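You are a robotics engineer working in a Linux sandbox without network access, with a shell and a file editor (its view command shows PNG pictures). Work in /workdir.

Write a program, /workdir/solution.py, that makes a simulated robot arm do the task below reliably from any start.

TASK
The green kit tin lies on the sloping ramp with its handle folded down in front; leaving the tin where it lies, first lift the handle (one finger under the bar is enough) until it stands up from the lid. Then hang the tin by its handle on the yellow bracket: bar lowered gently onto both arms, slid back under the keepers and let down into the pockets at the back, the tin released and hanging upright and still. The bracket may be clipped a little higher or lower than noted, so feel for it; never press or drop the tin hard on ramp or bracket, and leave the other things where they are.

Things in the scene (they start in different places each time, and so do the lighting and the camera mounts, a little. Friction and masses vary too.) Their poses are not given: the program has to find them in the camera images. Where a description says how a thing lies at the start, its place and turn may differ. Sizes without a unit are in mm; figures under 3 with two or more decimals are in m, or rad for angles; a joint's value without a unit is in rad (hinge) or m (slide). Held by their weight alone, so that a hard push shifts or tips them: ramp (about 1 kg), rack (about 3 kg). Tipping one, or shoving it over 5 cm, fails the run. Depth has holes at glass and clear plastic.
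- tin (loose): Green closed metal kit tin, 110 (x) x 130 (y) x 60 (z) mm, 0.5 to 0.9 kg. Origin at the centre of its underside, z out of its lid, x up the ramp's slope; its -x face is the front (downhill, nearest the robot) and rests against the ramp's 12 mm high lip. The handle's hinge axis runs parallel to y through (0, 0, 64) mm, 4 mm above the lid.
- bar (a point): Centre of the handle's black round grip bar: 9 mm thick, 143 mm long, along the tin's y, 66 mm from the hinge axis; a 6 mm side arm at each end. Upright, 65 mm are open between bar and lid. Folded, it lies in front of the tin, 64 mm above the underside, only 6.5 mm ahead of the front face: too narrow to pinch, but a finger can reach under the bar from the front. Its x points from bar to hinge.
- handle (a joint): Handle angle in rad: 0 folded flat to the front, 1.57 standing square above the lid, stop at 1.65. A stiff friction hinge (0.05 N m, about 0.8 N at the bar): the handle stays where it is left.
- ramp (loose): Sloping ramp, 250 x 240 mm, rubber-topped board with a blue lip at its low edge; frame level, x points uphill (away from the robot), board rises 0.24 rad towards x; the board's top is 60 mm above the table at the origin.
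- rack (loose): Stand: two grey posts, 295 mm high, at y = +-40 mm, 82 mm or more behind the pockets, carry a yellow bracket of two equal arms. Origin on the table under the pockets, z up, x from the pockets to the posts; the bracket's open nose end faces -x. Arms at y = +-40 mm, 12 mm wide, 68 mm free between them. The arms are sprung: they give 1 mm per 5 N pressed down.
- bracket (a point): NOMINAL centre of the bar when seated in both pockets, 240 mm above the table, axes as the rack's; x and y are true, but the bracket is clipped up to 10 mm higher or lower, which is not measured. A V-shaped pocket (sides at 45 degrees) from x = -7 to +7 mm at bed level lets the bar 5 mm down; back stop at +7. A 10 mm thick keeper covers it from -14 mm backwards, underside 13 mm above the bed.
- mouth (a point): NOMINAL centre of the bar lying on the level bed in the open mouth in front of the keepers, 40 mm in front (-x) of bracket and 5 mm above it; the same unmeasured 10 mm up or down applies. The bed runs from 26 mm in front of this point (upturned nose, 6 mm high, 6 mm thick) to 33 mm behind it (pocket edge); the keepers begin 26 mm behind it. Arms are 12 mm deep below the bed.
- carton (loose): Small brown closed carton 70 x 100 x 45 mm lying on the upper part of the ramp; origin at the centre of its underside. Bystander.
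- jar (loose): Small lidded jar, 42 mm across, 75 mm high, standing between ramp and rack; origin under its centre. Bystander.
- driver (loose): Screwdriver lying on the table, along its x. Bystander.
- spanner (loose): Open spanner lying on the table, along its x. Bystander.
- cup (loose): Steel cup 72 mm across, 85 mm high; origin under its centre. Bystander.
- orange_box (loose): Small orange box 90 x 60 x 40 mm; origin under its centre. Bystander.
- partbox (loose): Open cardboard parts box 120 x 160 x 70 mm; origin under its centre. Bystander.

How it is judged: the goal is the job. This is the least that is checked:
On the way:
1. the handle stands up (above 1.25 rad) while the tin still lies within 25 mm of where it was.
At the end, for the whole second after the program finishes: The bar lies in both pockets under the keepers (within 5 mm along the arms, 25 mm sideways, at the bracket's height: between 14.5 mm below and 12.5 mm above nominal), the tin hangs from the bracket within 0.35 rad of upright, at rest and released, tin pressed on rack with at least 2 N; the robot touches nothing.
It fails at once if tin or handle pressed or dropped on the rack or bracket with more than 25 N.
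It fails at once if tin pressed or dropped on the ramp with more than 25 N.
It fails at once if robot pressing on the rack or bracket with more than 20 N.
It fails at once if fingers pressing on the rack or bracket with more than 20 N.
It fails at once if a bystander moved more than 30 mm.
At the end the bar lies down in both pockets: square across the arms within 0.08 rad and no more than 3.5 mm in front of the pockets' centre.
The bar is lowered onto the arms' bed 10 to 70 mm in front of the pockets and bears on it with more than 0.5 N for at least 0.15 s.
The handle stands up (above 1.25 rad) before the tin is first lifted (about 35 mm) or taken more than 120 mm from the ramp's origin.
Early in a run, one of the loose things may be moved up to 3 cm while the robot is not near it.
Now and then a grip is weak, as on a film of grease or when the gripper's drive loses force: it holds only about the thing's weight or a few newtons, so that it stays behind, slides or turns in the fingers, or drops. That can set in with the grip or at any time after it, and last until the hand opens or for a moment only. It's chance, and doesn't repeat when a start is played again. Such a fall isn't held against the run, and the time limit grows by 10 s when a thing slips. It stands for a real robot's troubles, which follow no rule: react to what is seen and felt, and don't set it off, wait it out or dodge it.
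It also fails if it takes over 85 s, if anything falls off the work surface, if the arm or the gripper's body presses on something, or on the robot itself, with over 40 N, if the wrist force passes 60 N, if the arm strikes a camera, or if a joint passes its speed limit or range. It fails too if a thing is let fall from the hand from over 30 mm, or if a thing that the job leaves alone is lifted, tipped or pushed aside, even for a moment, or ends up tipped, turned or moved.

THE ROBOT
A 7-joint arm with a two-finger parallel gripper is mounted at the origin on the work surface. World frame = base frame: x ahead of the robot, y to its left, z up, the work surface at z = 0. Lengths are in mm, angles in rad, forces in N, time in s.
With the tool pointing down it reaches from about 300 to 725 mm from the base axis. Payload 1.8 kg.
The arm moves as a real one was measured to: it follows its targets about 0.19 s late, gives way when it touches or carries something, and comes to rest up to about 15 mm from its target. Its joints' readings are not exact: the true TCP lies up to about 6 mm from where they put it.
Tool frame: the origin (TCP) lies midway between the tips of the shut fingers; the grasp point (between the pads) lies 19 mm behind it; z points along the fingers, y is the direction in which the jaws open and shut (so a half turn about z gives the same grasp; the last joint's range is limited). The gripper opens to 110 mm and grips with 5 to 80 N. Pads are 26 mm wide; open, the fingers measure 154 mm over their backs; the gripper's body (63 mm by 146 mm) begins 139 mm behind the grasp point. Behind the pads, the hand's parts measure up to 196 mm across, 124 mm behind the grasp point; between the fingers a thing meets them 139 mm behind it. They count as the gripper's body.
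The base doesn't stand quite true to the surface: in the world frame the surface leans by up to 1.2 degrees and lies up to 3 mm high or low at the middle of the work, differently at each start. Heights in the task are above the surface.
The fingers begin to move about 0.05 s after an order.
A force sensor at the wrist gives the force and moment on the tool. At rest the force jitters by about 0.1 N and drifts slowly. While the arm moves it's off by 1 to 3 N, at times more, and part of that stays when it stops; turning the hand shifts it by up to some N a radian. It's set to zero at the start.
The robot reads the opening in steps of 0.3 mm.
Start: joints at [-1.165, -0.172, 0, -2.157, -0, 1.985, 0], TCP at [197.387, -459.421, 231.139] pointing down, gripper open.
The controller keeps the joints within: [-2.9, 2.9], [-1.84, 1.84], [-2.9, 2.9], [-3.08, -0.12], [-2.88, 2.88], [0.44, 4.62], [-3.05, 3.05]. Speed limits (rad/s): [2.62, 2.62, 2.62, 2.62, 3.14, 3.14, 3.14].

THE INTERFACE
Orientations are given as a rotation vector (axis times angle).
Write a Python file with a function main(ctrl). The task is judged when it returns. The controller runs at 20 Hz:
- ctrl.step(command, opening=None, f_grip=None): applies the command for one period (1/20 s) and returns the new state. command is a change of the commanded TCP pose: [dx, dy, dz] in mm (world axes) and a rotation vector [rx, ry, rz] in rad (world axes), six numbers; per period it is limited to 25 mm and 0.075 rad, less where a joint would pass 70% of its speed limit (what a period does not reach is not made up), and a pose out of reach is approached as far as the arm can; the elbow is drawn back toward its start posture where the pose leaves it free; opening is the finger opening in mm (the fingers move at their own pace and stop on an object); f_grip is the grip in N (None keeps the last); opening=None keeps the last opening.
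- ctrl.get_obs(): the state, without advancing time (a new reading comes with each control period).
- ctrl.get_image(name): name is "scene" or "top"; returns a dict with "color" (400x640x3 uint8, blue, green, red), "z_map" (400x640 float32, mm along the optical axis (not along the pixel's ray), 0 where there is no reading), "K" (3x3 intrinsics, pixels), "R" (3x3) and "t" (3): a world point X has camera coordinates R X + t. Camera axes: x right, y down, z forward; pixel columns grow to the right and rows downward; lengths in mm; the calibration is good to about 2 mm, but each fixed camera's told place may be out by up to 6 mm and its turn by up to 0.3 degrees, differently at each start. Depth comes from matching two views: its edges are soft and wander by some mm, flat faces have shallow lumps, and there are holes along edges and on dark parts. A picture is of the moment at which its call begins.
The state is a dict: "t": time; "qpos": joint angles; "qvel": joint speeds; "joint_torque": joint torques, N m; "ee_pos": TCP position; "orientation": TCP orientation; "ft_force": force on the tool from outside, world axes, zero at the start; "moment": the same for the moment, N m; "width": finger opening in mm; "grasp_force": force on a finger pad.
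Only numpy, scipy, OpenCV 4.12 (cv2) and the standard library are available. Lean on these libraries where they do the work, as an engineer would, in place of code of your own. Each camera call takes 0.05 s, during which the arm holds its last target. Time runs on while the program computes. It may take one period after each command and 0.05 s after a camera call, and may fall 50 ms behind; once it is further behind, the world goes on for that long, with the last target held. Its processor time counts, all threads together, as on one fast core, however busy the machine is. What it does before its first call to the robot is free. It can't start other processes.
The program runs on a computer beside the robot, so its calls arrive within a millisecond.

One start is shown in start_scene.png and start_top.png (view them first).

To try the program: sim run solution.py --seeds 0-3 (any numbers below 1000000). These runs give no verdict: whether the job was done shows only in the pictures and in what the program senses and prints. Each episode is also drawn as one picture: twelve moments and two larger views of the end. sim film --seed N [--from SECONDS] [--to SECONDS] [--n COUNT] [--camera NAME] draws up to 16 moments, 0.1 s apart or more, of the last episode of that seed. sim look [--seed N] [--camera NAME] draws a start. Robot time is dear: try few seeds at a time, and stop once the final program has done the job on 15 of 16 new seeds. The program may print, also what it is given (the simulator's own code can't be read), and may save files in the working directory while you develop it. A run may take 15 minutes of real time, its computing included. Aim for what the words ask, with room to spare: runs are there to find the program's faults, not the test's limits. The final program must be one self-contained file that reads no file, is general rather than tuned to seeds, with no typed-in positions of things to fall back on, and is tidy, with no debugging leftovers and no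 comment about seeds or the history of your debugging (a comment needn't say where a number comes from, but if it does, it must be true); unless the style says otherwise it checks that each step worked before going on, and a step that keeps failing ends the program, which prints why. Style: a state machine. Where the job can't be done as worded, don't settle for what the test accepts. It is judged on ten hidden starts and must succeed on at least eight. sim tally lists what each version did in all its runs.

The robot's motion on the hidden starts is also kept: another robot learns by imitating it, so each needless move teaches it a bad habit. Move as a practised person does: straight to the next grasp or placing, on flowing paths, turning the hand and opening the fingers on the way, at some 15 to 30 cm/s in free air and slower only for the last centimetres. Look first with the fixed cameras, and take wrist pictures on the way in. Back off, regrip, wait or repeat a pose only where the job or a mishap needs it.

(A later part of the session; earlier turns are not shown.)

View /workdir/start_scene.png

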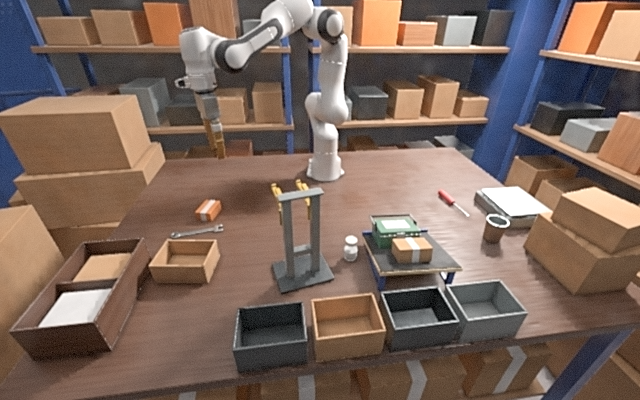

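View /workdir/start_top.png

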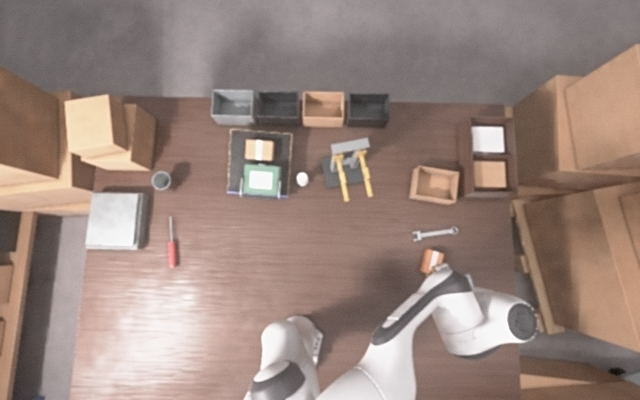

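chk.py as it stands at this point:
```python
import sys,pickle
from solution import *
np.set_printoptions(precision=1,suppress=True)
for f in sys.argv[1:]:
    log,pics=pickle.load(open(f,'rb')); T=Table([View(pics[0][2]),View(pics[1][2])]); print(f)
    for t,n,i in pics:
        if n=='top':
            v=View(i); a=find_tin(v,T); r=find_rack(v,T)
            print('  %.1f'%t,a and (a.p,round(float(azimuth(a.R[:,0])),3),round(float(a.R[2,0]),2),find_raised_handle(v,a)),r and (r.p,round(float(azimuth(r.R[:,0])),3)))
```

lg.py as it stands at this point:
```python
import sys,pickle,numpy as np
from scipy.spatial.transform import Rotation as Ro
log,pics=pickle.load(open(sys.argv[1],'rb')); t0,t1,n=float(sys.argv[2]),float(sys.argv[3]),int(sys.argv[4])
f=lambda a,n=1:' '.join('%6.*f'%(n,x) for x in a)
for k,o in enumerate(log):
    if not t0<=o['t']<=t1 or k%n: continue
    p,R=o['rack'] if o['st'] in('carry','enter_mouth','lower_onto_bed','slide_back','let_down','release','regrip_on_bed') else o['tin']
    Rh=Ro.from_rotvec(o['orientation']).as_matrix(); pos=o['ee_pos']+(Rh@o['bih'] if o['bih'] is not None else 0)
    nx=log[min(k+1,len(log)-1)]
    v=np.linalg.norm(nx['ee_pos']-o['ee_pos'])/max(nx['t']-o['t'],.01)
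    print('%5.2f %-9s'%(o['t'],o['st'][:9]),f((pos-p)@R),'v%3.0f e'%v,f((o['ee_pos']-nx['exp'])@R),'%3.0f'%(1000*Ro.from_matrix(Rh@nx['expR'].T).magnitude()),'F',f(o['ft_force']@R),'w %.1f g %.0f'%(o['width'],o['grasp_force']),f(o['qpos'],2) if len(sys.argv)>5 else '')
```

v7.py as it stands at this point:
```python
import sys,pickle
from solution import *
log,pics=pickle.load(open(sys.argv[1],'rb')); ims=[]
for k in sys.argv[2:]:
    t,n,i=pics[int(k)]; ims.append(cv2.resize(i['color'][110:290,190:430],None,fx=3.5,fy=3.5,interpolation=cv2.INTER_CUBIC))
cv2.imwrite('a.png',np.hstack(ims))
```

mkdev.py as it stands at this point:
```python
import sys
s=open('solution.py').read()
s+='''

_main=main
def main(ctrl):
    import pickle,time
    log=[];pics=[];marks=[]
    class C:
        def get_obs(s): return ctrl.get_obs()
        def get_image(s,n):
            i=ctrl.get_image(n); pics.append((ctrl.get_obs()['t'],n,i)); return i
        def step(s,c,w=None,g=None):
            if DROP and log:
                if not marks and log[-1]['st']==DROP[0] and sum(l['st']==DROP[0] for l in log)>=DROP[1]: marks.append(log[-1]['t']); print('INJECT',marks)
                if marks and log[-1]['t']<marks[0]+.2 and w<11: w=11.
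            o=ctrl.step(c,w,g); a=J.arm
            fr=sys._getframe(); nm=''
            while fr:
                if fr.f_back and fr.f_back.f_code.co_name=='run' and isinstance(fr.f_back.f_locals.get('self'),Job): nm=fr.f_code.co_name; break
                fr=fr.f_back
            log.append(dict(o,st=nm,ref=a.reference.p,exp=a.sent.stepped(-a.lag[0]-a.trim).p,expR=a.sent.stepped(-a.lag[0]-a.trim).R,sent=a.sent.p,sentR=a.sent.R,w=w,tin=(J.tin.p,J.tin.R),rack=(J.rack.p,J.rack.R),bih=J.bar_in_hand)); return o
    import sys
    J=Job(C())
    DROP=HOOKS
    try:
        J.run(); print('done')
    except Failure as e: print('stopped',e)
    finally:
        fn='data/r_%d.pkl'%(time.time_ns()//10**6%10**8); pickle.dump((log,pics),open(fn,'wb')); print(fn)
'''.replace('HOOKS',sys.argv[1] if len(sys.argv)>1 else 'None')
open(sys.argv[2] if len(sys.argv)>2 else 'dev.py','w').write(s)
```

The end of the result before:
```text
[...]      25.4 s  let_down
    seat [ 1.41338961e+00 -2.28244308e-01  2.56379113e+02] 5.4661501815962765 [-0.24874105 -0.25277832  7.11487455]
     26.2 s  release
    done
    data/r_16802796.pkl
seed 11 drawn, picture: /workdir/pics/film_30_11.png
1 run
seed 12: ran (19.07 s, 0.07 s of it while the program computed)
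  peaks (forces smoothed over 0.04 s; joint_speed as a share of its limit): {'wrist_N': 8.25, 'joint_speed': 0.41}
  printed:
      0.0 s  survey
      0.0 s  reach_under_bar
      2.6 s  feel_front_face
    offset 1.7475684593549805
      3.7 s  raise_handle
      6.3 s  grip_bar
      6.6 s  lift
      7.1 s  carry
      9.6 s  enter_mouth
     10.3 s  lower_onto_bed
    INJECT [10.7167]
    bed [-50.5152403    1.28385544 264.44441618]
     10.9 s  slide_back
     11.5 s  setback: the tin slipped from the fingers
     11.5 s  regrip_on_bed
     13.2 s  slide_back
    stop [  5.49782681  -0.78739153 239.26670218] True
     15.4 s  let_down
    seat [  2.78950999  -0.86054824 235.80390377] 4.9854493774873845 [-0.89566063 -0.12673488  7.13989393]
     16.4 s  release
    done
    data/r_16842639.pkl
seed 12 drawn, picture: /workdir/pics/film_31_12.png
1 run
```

```bash
cd /workdir; sed -i 's/marks\[0\]+.2 /marks[0]+.35 /' mkdev.py; python3 mkdev.py "('lift',9)" d1.py; python3 mkdev.py "('carry',12)" d2.py;  python3 mkdev.py "('enter_mouth',5)" d3.py; python3 mkdev.py "('carry',24)" d4.py
(sim run d1.py --seeds 13; sim run d2.py --seeds 14; sim run d3.py --seeds 15; sim run d4.py --seeds 16) | grep -v -E "s  (survey|feel_|raise_|grip_bar|lift|carry|enter|lower|slide|let_|release)"
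```

View /workdir/pics/film_30_11.png

```text
seed 13: ran (22.95 s, 0.05 s of it while the program computed)
  peaks (forces smoothed over 0.04 s; joint_speed as a share of its limit): {'wrist_N': 9.81, 'joint_speed': 0.43}
  printed:
      0.0 s  reach_under_bar
    offset -3.916650584203418
    INJECT [6.6]
      7.2 s  setback: the tin slipped from the fingers
      7.2 s  look_again
      7.8 s  reach_round_bar
    bed [-38.12729745   0.90959038 240.01350024]
    stop [  8.30456399  -0.76271132 237.48657617] True
    seat [  5.63966552  -1.94676078 231.94912709] 8.064373143343062 [-1.19745363 -1.24560962  6.85463848]
     18.5 s  setback: the bar was not felt to sink into the pockets
    stop [  6.71107632  -1.99668852 233.196663  ] True
    seat [  5.40533912   0.59687903 231.83620292] 1.1129241770260307 [ 0.26568231 -1.76815515  7.07960616]
    done
    data/r_16906217.pkl
seed 13 drawn, picture: /workdir/pics/film_32_13.png
1 run
seed 14: ran (14.85 s)
  peaks (forces smoothed over 0.04 s; joint_speed as a share of its limit): {'wrist_N': 8.86, 'joint_speed': 0.4}
  printed:
      0.0 s  reach_under_bar
    offset 2.7318129660043216
    INJECT [7.2]
      7.7 s  setback: the tin slipped from the fingers
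      7.7 s  look_again
    stopped the tin is nowhere to be seen lying lid up
    data/r_16938129.pkl
seed 14 drawn, picture: /workdir/pics/film_33_14.png
1 run
seed 15: ran (17.7 s, 0.05 s of it while the program computed)
  peaks (forces smoothed over 0.04 s; joint_speed as a share of its limit): {'wrist_N': 7.71, 'joint_speed': 0.37}
  printed:
      0.0 s  reach_under_bar
    offset 4.2405673379024424
    INJECT [10.95]
     11.8 s  setback: the tin slipped from the fingers
     11.8 s  regrip_on_bed
     13.7 s  setback: the bar was not caught on the bed
     13.7 s  regrip_on_bed
     14.6 s  setback: the bar was not caught on the bed
     14.6 s  regrip_on_bed
     15.5 s  setback: the bar was not caught on the bed
     15.5 s  regrip_on_bed
     16.4 s  setback: the bar was not caught on the bed
    stopped the bar was not caught on the bed, 4 times
    data/r_16975507.pkl
seed 15 drawn, picture: /workdir/pics/film_34_15.png
1 run
seed 16: ran (22.0 s, 0.1 s of it while the program computed)
  peaks (forces smoothed over 0.04 s; joint_speed as a share of its limit): {'wrist_N': 8.76, 'joint_speed': 0.31}
  printed:
      0.0 s  reach_under_bar
    offset 4.264250567483193
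    INJECT [8.4]
      8.9 s  setback: the tin slipped from the fingers
      8.9 s  look_again
      9.5 s  reach_round_bar
    bed [-39.33018482   1.22432023 252.09773924]
    stop [  5.91260187  -0.32402598 249.43617556] True
    seat [4.22135341e+00 1.98728579e-01 2.46841203e+02] 5.256535999307033 [-0.24469262  0.79851479  7.1286329 ]
    done
    data/r_17023322.pkl
seed 16 drawn, picture: /workdir/pics/film_35_16.png
1 run
```

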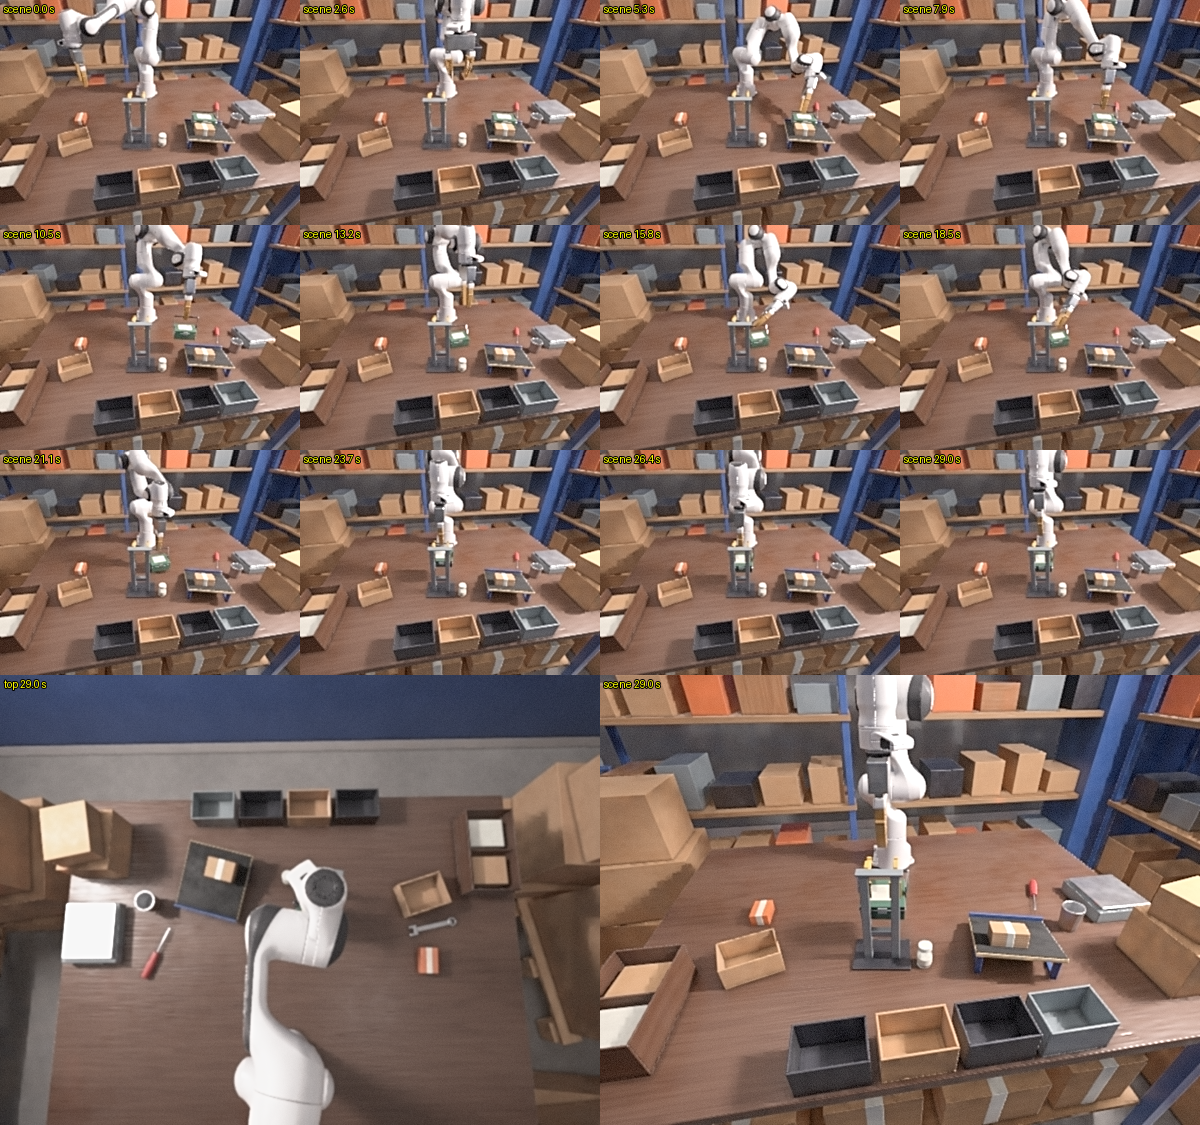

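View /workdir/pics/film_33_14.png

View /workdir/pics/film_34_15.png

```bash
cd /workdir; python3 chk.py data/r_16938129.pkl data/r_17023322.pkl data/r_16906217.pkl| sed 's/array//g'; python3 lg.py data/r_16975507.pkl 10.7 13.8 2; python3 lg.py data/r_16906217.pkl 16.8 18.6 1;  python3 v7.py data/r_16938129.pkl 5 6
```

View /workdir/a.png

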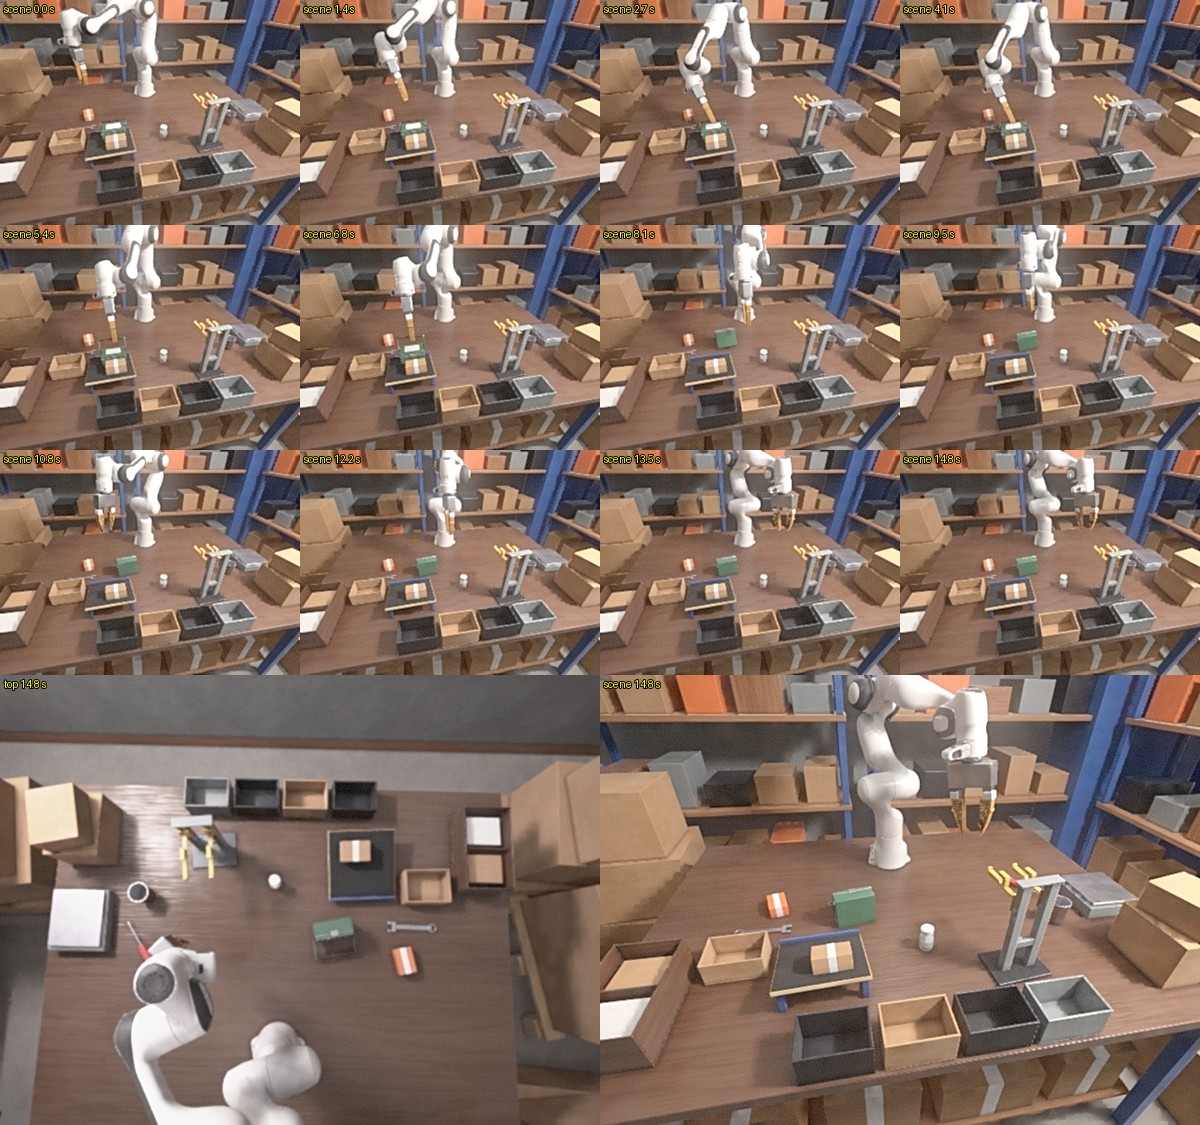

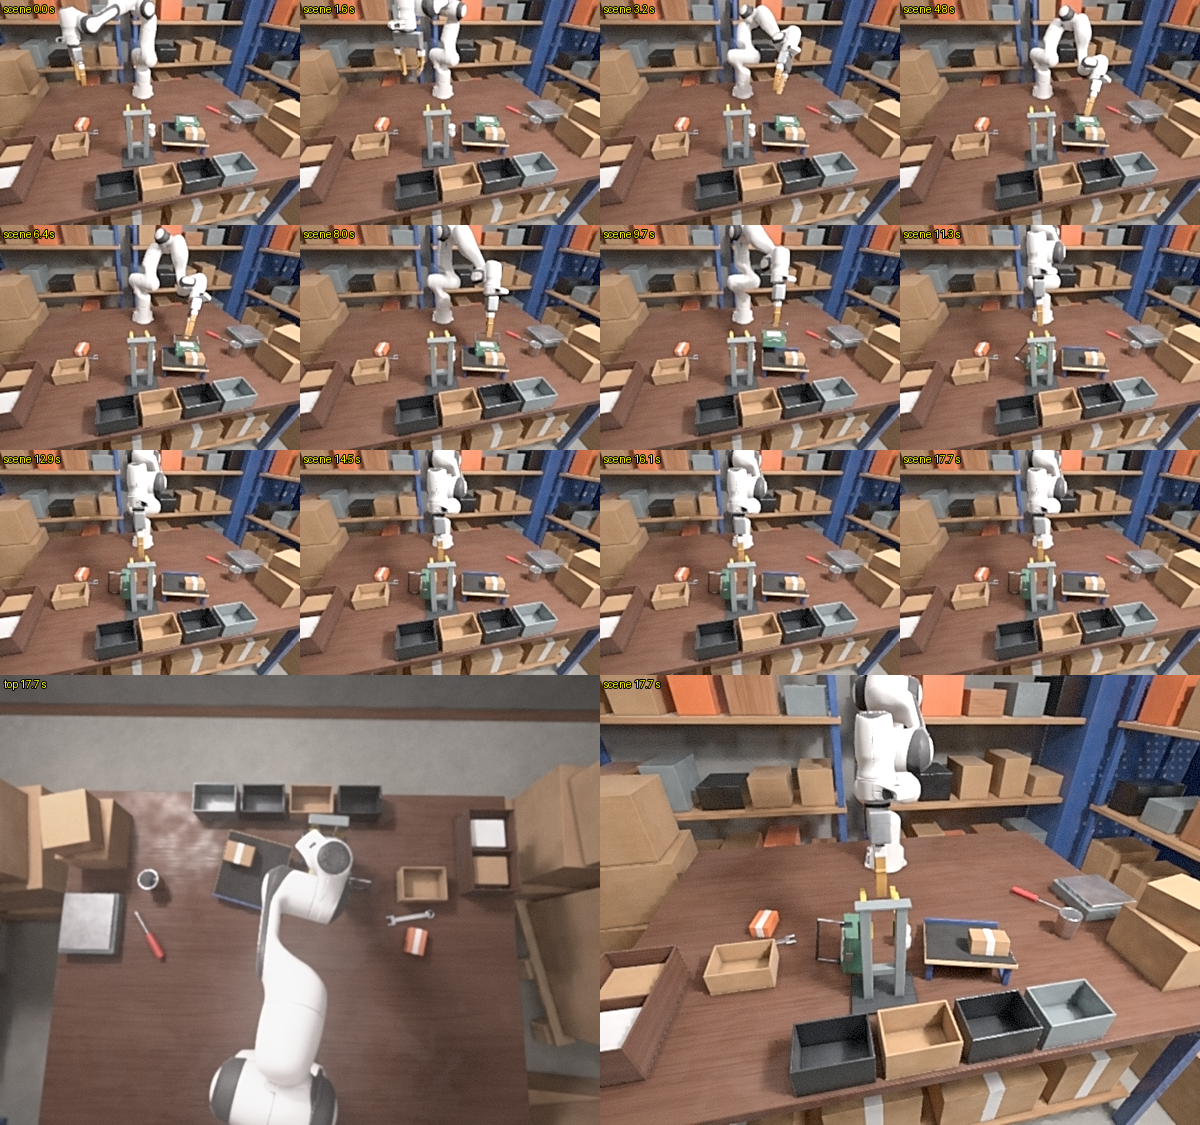

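```text
data/r_16938129.pkl
  0.1 (([ 574.5, -262.8,   51.7]), 0.064, 0.25, None) (([585.7, 264. ,  -1.3]), 0.102)
  1.5 (([ 574.5, -263.1,   51.6]), 0.065, 0.25, None) (([585.5, 265.3,  -1.3]), 0.089)
  6.9 None (([606.7, 257.5,  -1.1]), 0.107)
  8.7 None (([606.8, 258.2,  -1.1]), 0.103)
  9.6 None (([606.7, 257.8,  -1.1]), 0.105)
  10.4 None (([606.8, 258.4,  -1.1]), 0.101)
  12.7 None (([606.8, 257.7,  -1.1]), 0.106)
  13.6 None (([606.9, 258.4,  -1.1]), 0.098)
data/r_17023322.pkl
  0.1 (([ 467.7, -184.7,   50.3]), -0.006, 0.23, None) (([523.8, 341.9,  -2.8]), 0.161)
  1.6 (([ 467.7, -184.1,   50.5]), 0.002, 0.23, None) (([517. , 324.7,  -2.7]), 0.162)
  7.5 None (([517.2, 324.1,  -2.7]), 0.166)
  9.6 (([392.7,  51.8,  -1.1]), -0.117, -0.0, np.float64(1.3200000000000005)) (([516.9, 324.6,  -2.7]), 0.161)
  12.6 None (([517.1, 324.7,  -2.7]), 0.161)
data/r_16906217.pkl
  0.1 (([ 465.3, -198. ,   48.8]), -0.045, 0.23, None) (([600.1, 263.4,   0.9]), -0.217)
  1.6 (([ 465.3, -196.9,   50.2]), -0.04, 0.23, None) (([594.2, 236.9,   0.8]), -0.222)
  7.0 None (([594. , 237. ,   0.8]), -0.223)
  7.9 (([ 463.9, -203.2,   49.9]), -0.025, 0.22, np.float64(1.6200000000000008)) (([594. , 236.9,   0.8]), -0.22)
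  10.6 None (([594.1, 236.9,   0.8]), -0.222)
10.70 carry     -132.4   30.2  272.5 v155 e   -3.2    3.4   -0.3   4 F   -0.9   -3.6   -5.8 w 5.0 g 50 
10.80 enter_mou -124.7   17.8  271.7 v119 e   -2.9    2.0   -1.2   1 F   -1.7   -3.4   -6.3 w 5.0 g 50 
10.90 enter_mou -117.1    9.6  270.7 v 91 e   -3.2    1.5   -1.6   2 F   -1.6   -3.2   -6.8 w 5.0 g 50 
11.00 enter_mou -109.6    5.3  270.4 v 83 e   -3.7    1.5   -1.4   3 F   -1.5   -1.9   -6.8 w 5.0 g 50 
11.10 enter_mou -100.6    3.2  273.3 v136 e   -2.2    1.3    1.5   4 F   -2.3   -2.4   -1.3 w 10.2 g 0 
11.20 enter_mou  -90.1    2.1  281.4 v117 e   -1.0    0.8    6.3  11 F   -1.3   -1.7    1.4 w 10.8 g 0 
11.30 enter_mou  -81.8    1.5  287.5 v 71 e   -2.2    0.5    7.2   9 F   -1.6   -2.6    1.2 w 11.1 g 0 
11.40 enter_mou  -75.3    1.1  288.1 v 70 e   -3.1    0.3    5.3   5 F   -1.4   -2.9    0.6 w 4.7 g 0 
11.50 enter_mou  -69.1    0.7  283.8 v 83 e    2.0   -0.1   -1.7   3 F   -1.4   -2.4    0.8 w 0.6 g 0 
11.60 enter_mou  -64.9    0.3  278.2 v 18 e    2.7   -0.4   -3.9   7 F   -0.1   -2.3   -0.3 w 0.6 g 0 
11.70 enter_mou  -64.8   -0.1  278.0 v 30 e    2.0   -0.5   -2.4   5 F   -1.6   -2.4   -0.2 w 0.6 g 0 
11.80 enter_mou  -65.2   -0.9  281.4 v 48 e    2.2   -1.0    0.0   2 F   -1.1   -2.6   -0.1 w 0.6 g 0 
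11.95 regrip_on  -66.8   -1.7  288.3 v 37 e    2.4   -1.6    2.9   2 F   -2.3   -2.6    0.4 w 0.6 g 0 
12.05 regrip_on  -67.7   -1.6  291.4 v 16 e    1.5   -0.9    2.8   1 F   -2.1   -2.5    0.7 w 26.3 g 0 
12.15 regrip_on  -68.6   -0.8  291.9 v 27 e    0.7   -0.2    2.5   0 F   -1.9   -2.9    0.4 w 47.0 g 0 
12.25 regrip_on  -70.4    0.4  289.8 v 41 e   -1.0    0.3    2.2   2 F   -1.7   -2.5    0.2 w 49.6 g 0 
12.35 regrip_on  -72.6    1.4  286.5 v 43 e   -2.5    0.6    2.2   5 F   -2.1   -2.0    0.3 w 49.9 g 0 
12.45 regrip_on  -75.0    2.1  283.2 v 42 e   -4.0    0.8    2.7   6 F   -1.9   -1.6    0.1 w 49.9 g 0 
12.55 regrip_on  -76.9    2.7  279.9 v 31 e   -5.3    1.0    3.7   7 F   -1.8   -2.8    0.3 w 49.9 g 0 
12.65 regrip_on  -76.2    2.7  276.7 v 50 e   -4.5    0.8    4.7   3 F   -2.0   -2.4    0.0 w 49.9 g 0 
12.75 regrip_on  -72.9    2.4  272.3 v 72 e   -3.2    0.6    4.5   2 F   -1.6   -1.8    0.5 w 49.9 g 0 
12.85 regrip_on  -68.8    1.9  265.9 v 85 e   -2.4    0.5    3.4   1 F   -1.6   -2.3   -0.2 w 49.9 g 0 
12.95 regrip_on  -65.0    1.5  258.1 v 89 e   -1.8    0.4    1.3   1 F   -1.0   -2.7   -0.6 w 49.9 g 0 
13.05 regrip_on  -61.9    1.1  250.0 v 77 e   -1.4    0.3   -0.9   2 F   -1.6   -2.2    0.3 w 49.9 g 0 
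13.15 regrip_on  -59.7    0.8  243.2 v 51 e   -1.1    0.2   -2.0   2 F   -1.3   -2.0    0.1 w 49.9 g 0 
13.25 regrip_on  -58.4    0.4  239.2 v 17 e   -1.1    0.0   -1.8   2 F   -1.3   -2.9   -0.4 w 49.9 g 0 
13.35 regrip_on  -57.8    0.1  238.4 v 17 e   -1.1   -0.0   -0.8   1 F   -1.8   -3.0   -0.4 w 49.9 g 0 
13.45 regrip_on  -56.5   -0.2  240.1 v 27 e   -0.1   -0.2    0.4   1 F   -1.8   -2.7   -0.0 w 49.9 g 0 
13.55 regrip_on  -55.0   -0.4  242.1 v 18 e    0.6   -0.2    0.9   3 F   -2.0   -2.6   -0.4 w 23.9 g 0 
13.65 regrip_on  -54.1   -0.4  243.2 v  4 e    0.6   -0.1    0.7   2 F   -1.7   -2.4    0.2 w 2.9 g 0 
13.75 regrip_on  -54.0   -0.2  243.3 v  2 e    0.3   -0.0    0.3   2 F   -1.9   -2.5    0.1 w 0.6 g 0 
16.80 slide_bac    4.7    2.0  237.0 v 17 e   -0.0    0.5   -2.7   2 F    1.0    2.0   -8.3 w 6.4 g 12 
16.85 slide_bac    5.1    1.4  236.5 v 15 e   -0.3    0.2   -3.0   1 F    0.5    1.8   -8.3 w 6.4 g 12 
16.90 slide_bac    5.4    0.9  236.1 v 13 e   -0.6   -0.0   -3.0   1 F    0.9    1.4   -8.0 w 6.4 g 12 
16.95 slide_bac    5.8    0.4  235.9 v  9 e   -0.7   -0.2   -2.8   1 F    0.7    1.3   -8.2 w 6.4 g 12 
17.00 slide_bac    6.1    0.1  235.9 v  8 e   -0.9   -0.2   -2.7   2 F   -0.0    1.6   -8.3 w 6.4 g 12 
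17.05 slide_bac    6.4   -0.1  236.0 v  8 e   -1.3   -0.2   -2.5   2 F   -0.0    1.6   -8.7 w 6.4 g 12 
17.10 slide_bac    6.6   -0.3  236.2 v 11 e   -1.5   -0.2   -2.5   2 F   -0.6    1.5   -8.7 w 6.4 g 12 
17.15 slide_bac    7.1   -0.5  236.6 v 15 e   -1.5   -0.3   -2.4   2 F   -0.8    1.4   -8.6 w 6.4 g 12 
17.20 slide_bac    7.7   -0.5  237.0 v 12 e   -1.5   -0.3   -2.3   2 F   -1.1    1.6   -8.0 w 6.4 g 12 
17.25 slide_bac    8.1   -0.7  237.3 v  5 e   -1.7   -0.4   -2.0   3 F   -2.3    1.8   -7.7 w 6.4 g 12 
17.30 slide_bac    8.3   -0.8  237.5 v  4 e   16.1    0.9    2.5   7 F   -2.3    1.8   -8.2 w 6.4 g 12 
17.35 let_down     8.5   -0.8  237.6 v  4 e   -1.8   -0.2   -0.0   2 F   -2.6    1.9   -8.1 w 6.4 g 12 
17.40 let_down     8.3   -0.8  237.5 v 15 e   -3.4   -0.2   -0.2   4 F   -1.3    1.6   -7.7 w 6.4 g 12 
17.45 let_down     7.8   -0.2  237.4 v 23 e   -3.2    0.3   -0.1   4 F    0.1    0.6   -8.7 w 6.4 g 12 
17.50 let_down     7.0    0.6  237.1 v 26 e   -2.2    0.9   -0.0   5 F    0.1    1.1   -8.7 w 6.4 g 12 
17.55 let_down     6.2    1.5  236.9 v 22 e   -1.6    1.4    0.1   6 F   -0.1    1.4   -8.4 w 6.4 g 12 
17.60 let_down     5.5    2.4  236.7 v 11 e   -1.3    1.6    0.4   6 F   -0.1    1.7   -8.6 w 6.4 g 12 
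17.65 let_down     5.1    2.8  236.7 v  1 e   -1.0    1.5    0.7   6 F   -0.2    1.7   -7.8 w 6.4 g 12 
17.70 let_down     5.1    2.8  236.6 v 13 e   -0.6    1.0    1.0   5 F    0.2    1.9   -8.5 w 6.4 g 12 
17.75 let_down     5.3    2.2  236.4 v 21 e   -0.2    0.3    1.0   5 F    0.3    1.2   -8.0 w 6.4 g 12 
17.80 let_down     5.6    1.3  236.0 v 22 e    0.1   -0.5    1.0   6 F    0.1    1.3   -8.0 w 6.4 g 12 
17.85 let_down     5.9    0.3  235.6 v 24 e    0.2   -0.9    1.0   6 F   -1.2    1.3   -7.2 w 6.4 g 12 
17.90 let_down     6.1   -0.7  235.1 v 21 e   -0.3   -1.3    1.0   7 F   -0.8    1.7   -6.9 w 6.4 g 12 
17.95 let_down     6.1   -1.6  234.5 v 14 e   -0.6   -1.4    1.0   7 F   -0.9    1.6   -6.5 w 6.4 g 12 
18.00 let_down     6.0   -2.1  234.0 v  8 e   -0.7   -1.3    1.2   8 F   -0.6    1.8   -6.4 w 6.4 g 12 
18.05 let_down     6.0   -2.2  233.6 v  7 e   -0.6   -1.0    1.5   7 F   -0.4    1.5   -5.8 w 6.4 g 12 
18.10 let_down     6.0   -2.1  233.3 v  5 e   -0.4   -0.7    1.7   6 F   -0.3    1.4   -5.4 w 6.4 g 12 
18.15 let_down     6.0   -2.1  233.0 v  2 e   -0.3   -0.7    1.9   5 F   -0.6    1.1   -4.6 w 6.4 g 12 
18.20 let_down     6.0   -2.1  232.9 v  1 e   -0.4   -0.8    2.2   5 F   -0.9    0.7   -4.3 w 6.4 g 12 
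18.25 let_down     6.0   -2.1  232.9 v  2 e   -0.5   -0.8    2.5   4 F   -0.9    0.7   -4.1 w 6.4 g 12 
18.30 let_down     5.9   -2.1  232.8 v  4 e   -0.6   -0.8    2.5   3 F   -0.8    0.8   -3.8 w 6.4 g 12 
18.35 let_down     5.9   -2.0  232.6 v  5 e   -0.6   -0.8    2.4   2 F   -1.0    1.2   -3.2 w 6.4 g 12 
18.40 let_down     5.8   -2.0  232.3 v  4 e   -0.7   -0.8    2.4   2 F   -1.2    0.9   -2.8 w 6.4 g 12 
18.45 let_down     5.7   -2.0  232.1 v  4 e   -0.8   -0.8    2.4   2 F   -1.0    0.7   -2.2 w 6.4 g 12 
18.50 let_down     5.6   -1.9  231.9 v  3 e    0.0    2.0   -7.0   6 F   -0.8    0.2   -2.0 w 6.4 g 12 
18.55 slide_bac    5.6   -1.9  231.8 v  0 e   -0.0   -0.3    1.5   2 F   -0.8    0.3   -1.6 w 6.4 g 12 
18.60 slide_bac    5.6   -1.9  231.8 v 12 e   -0.1   -0.6    2.7   3 F   -0.7    0.5   -2.3 w 6.4 g 12
```

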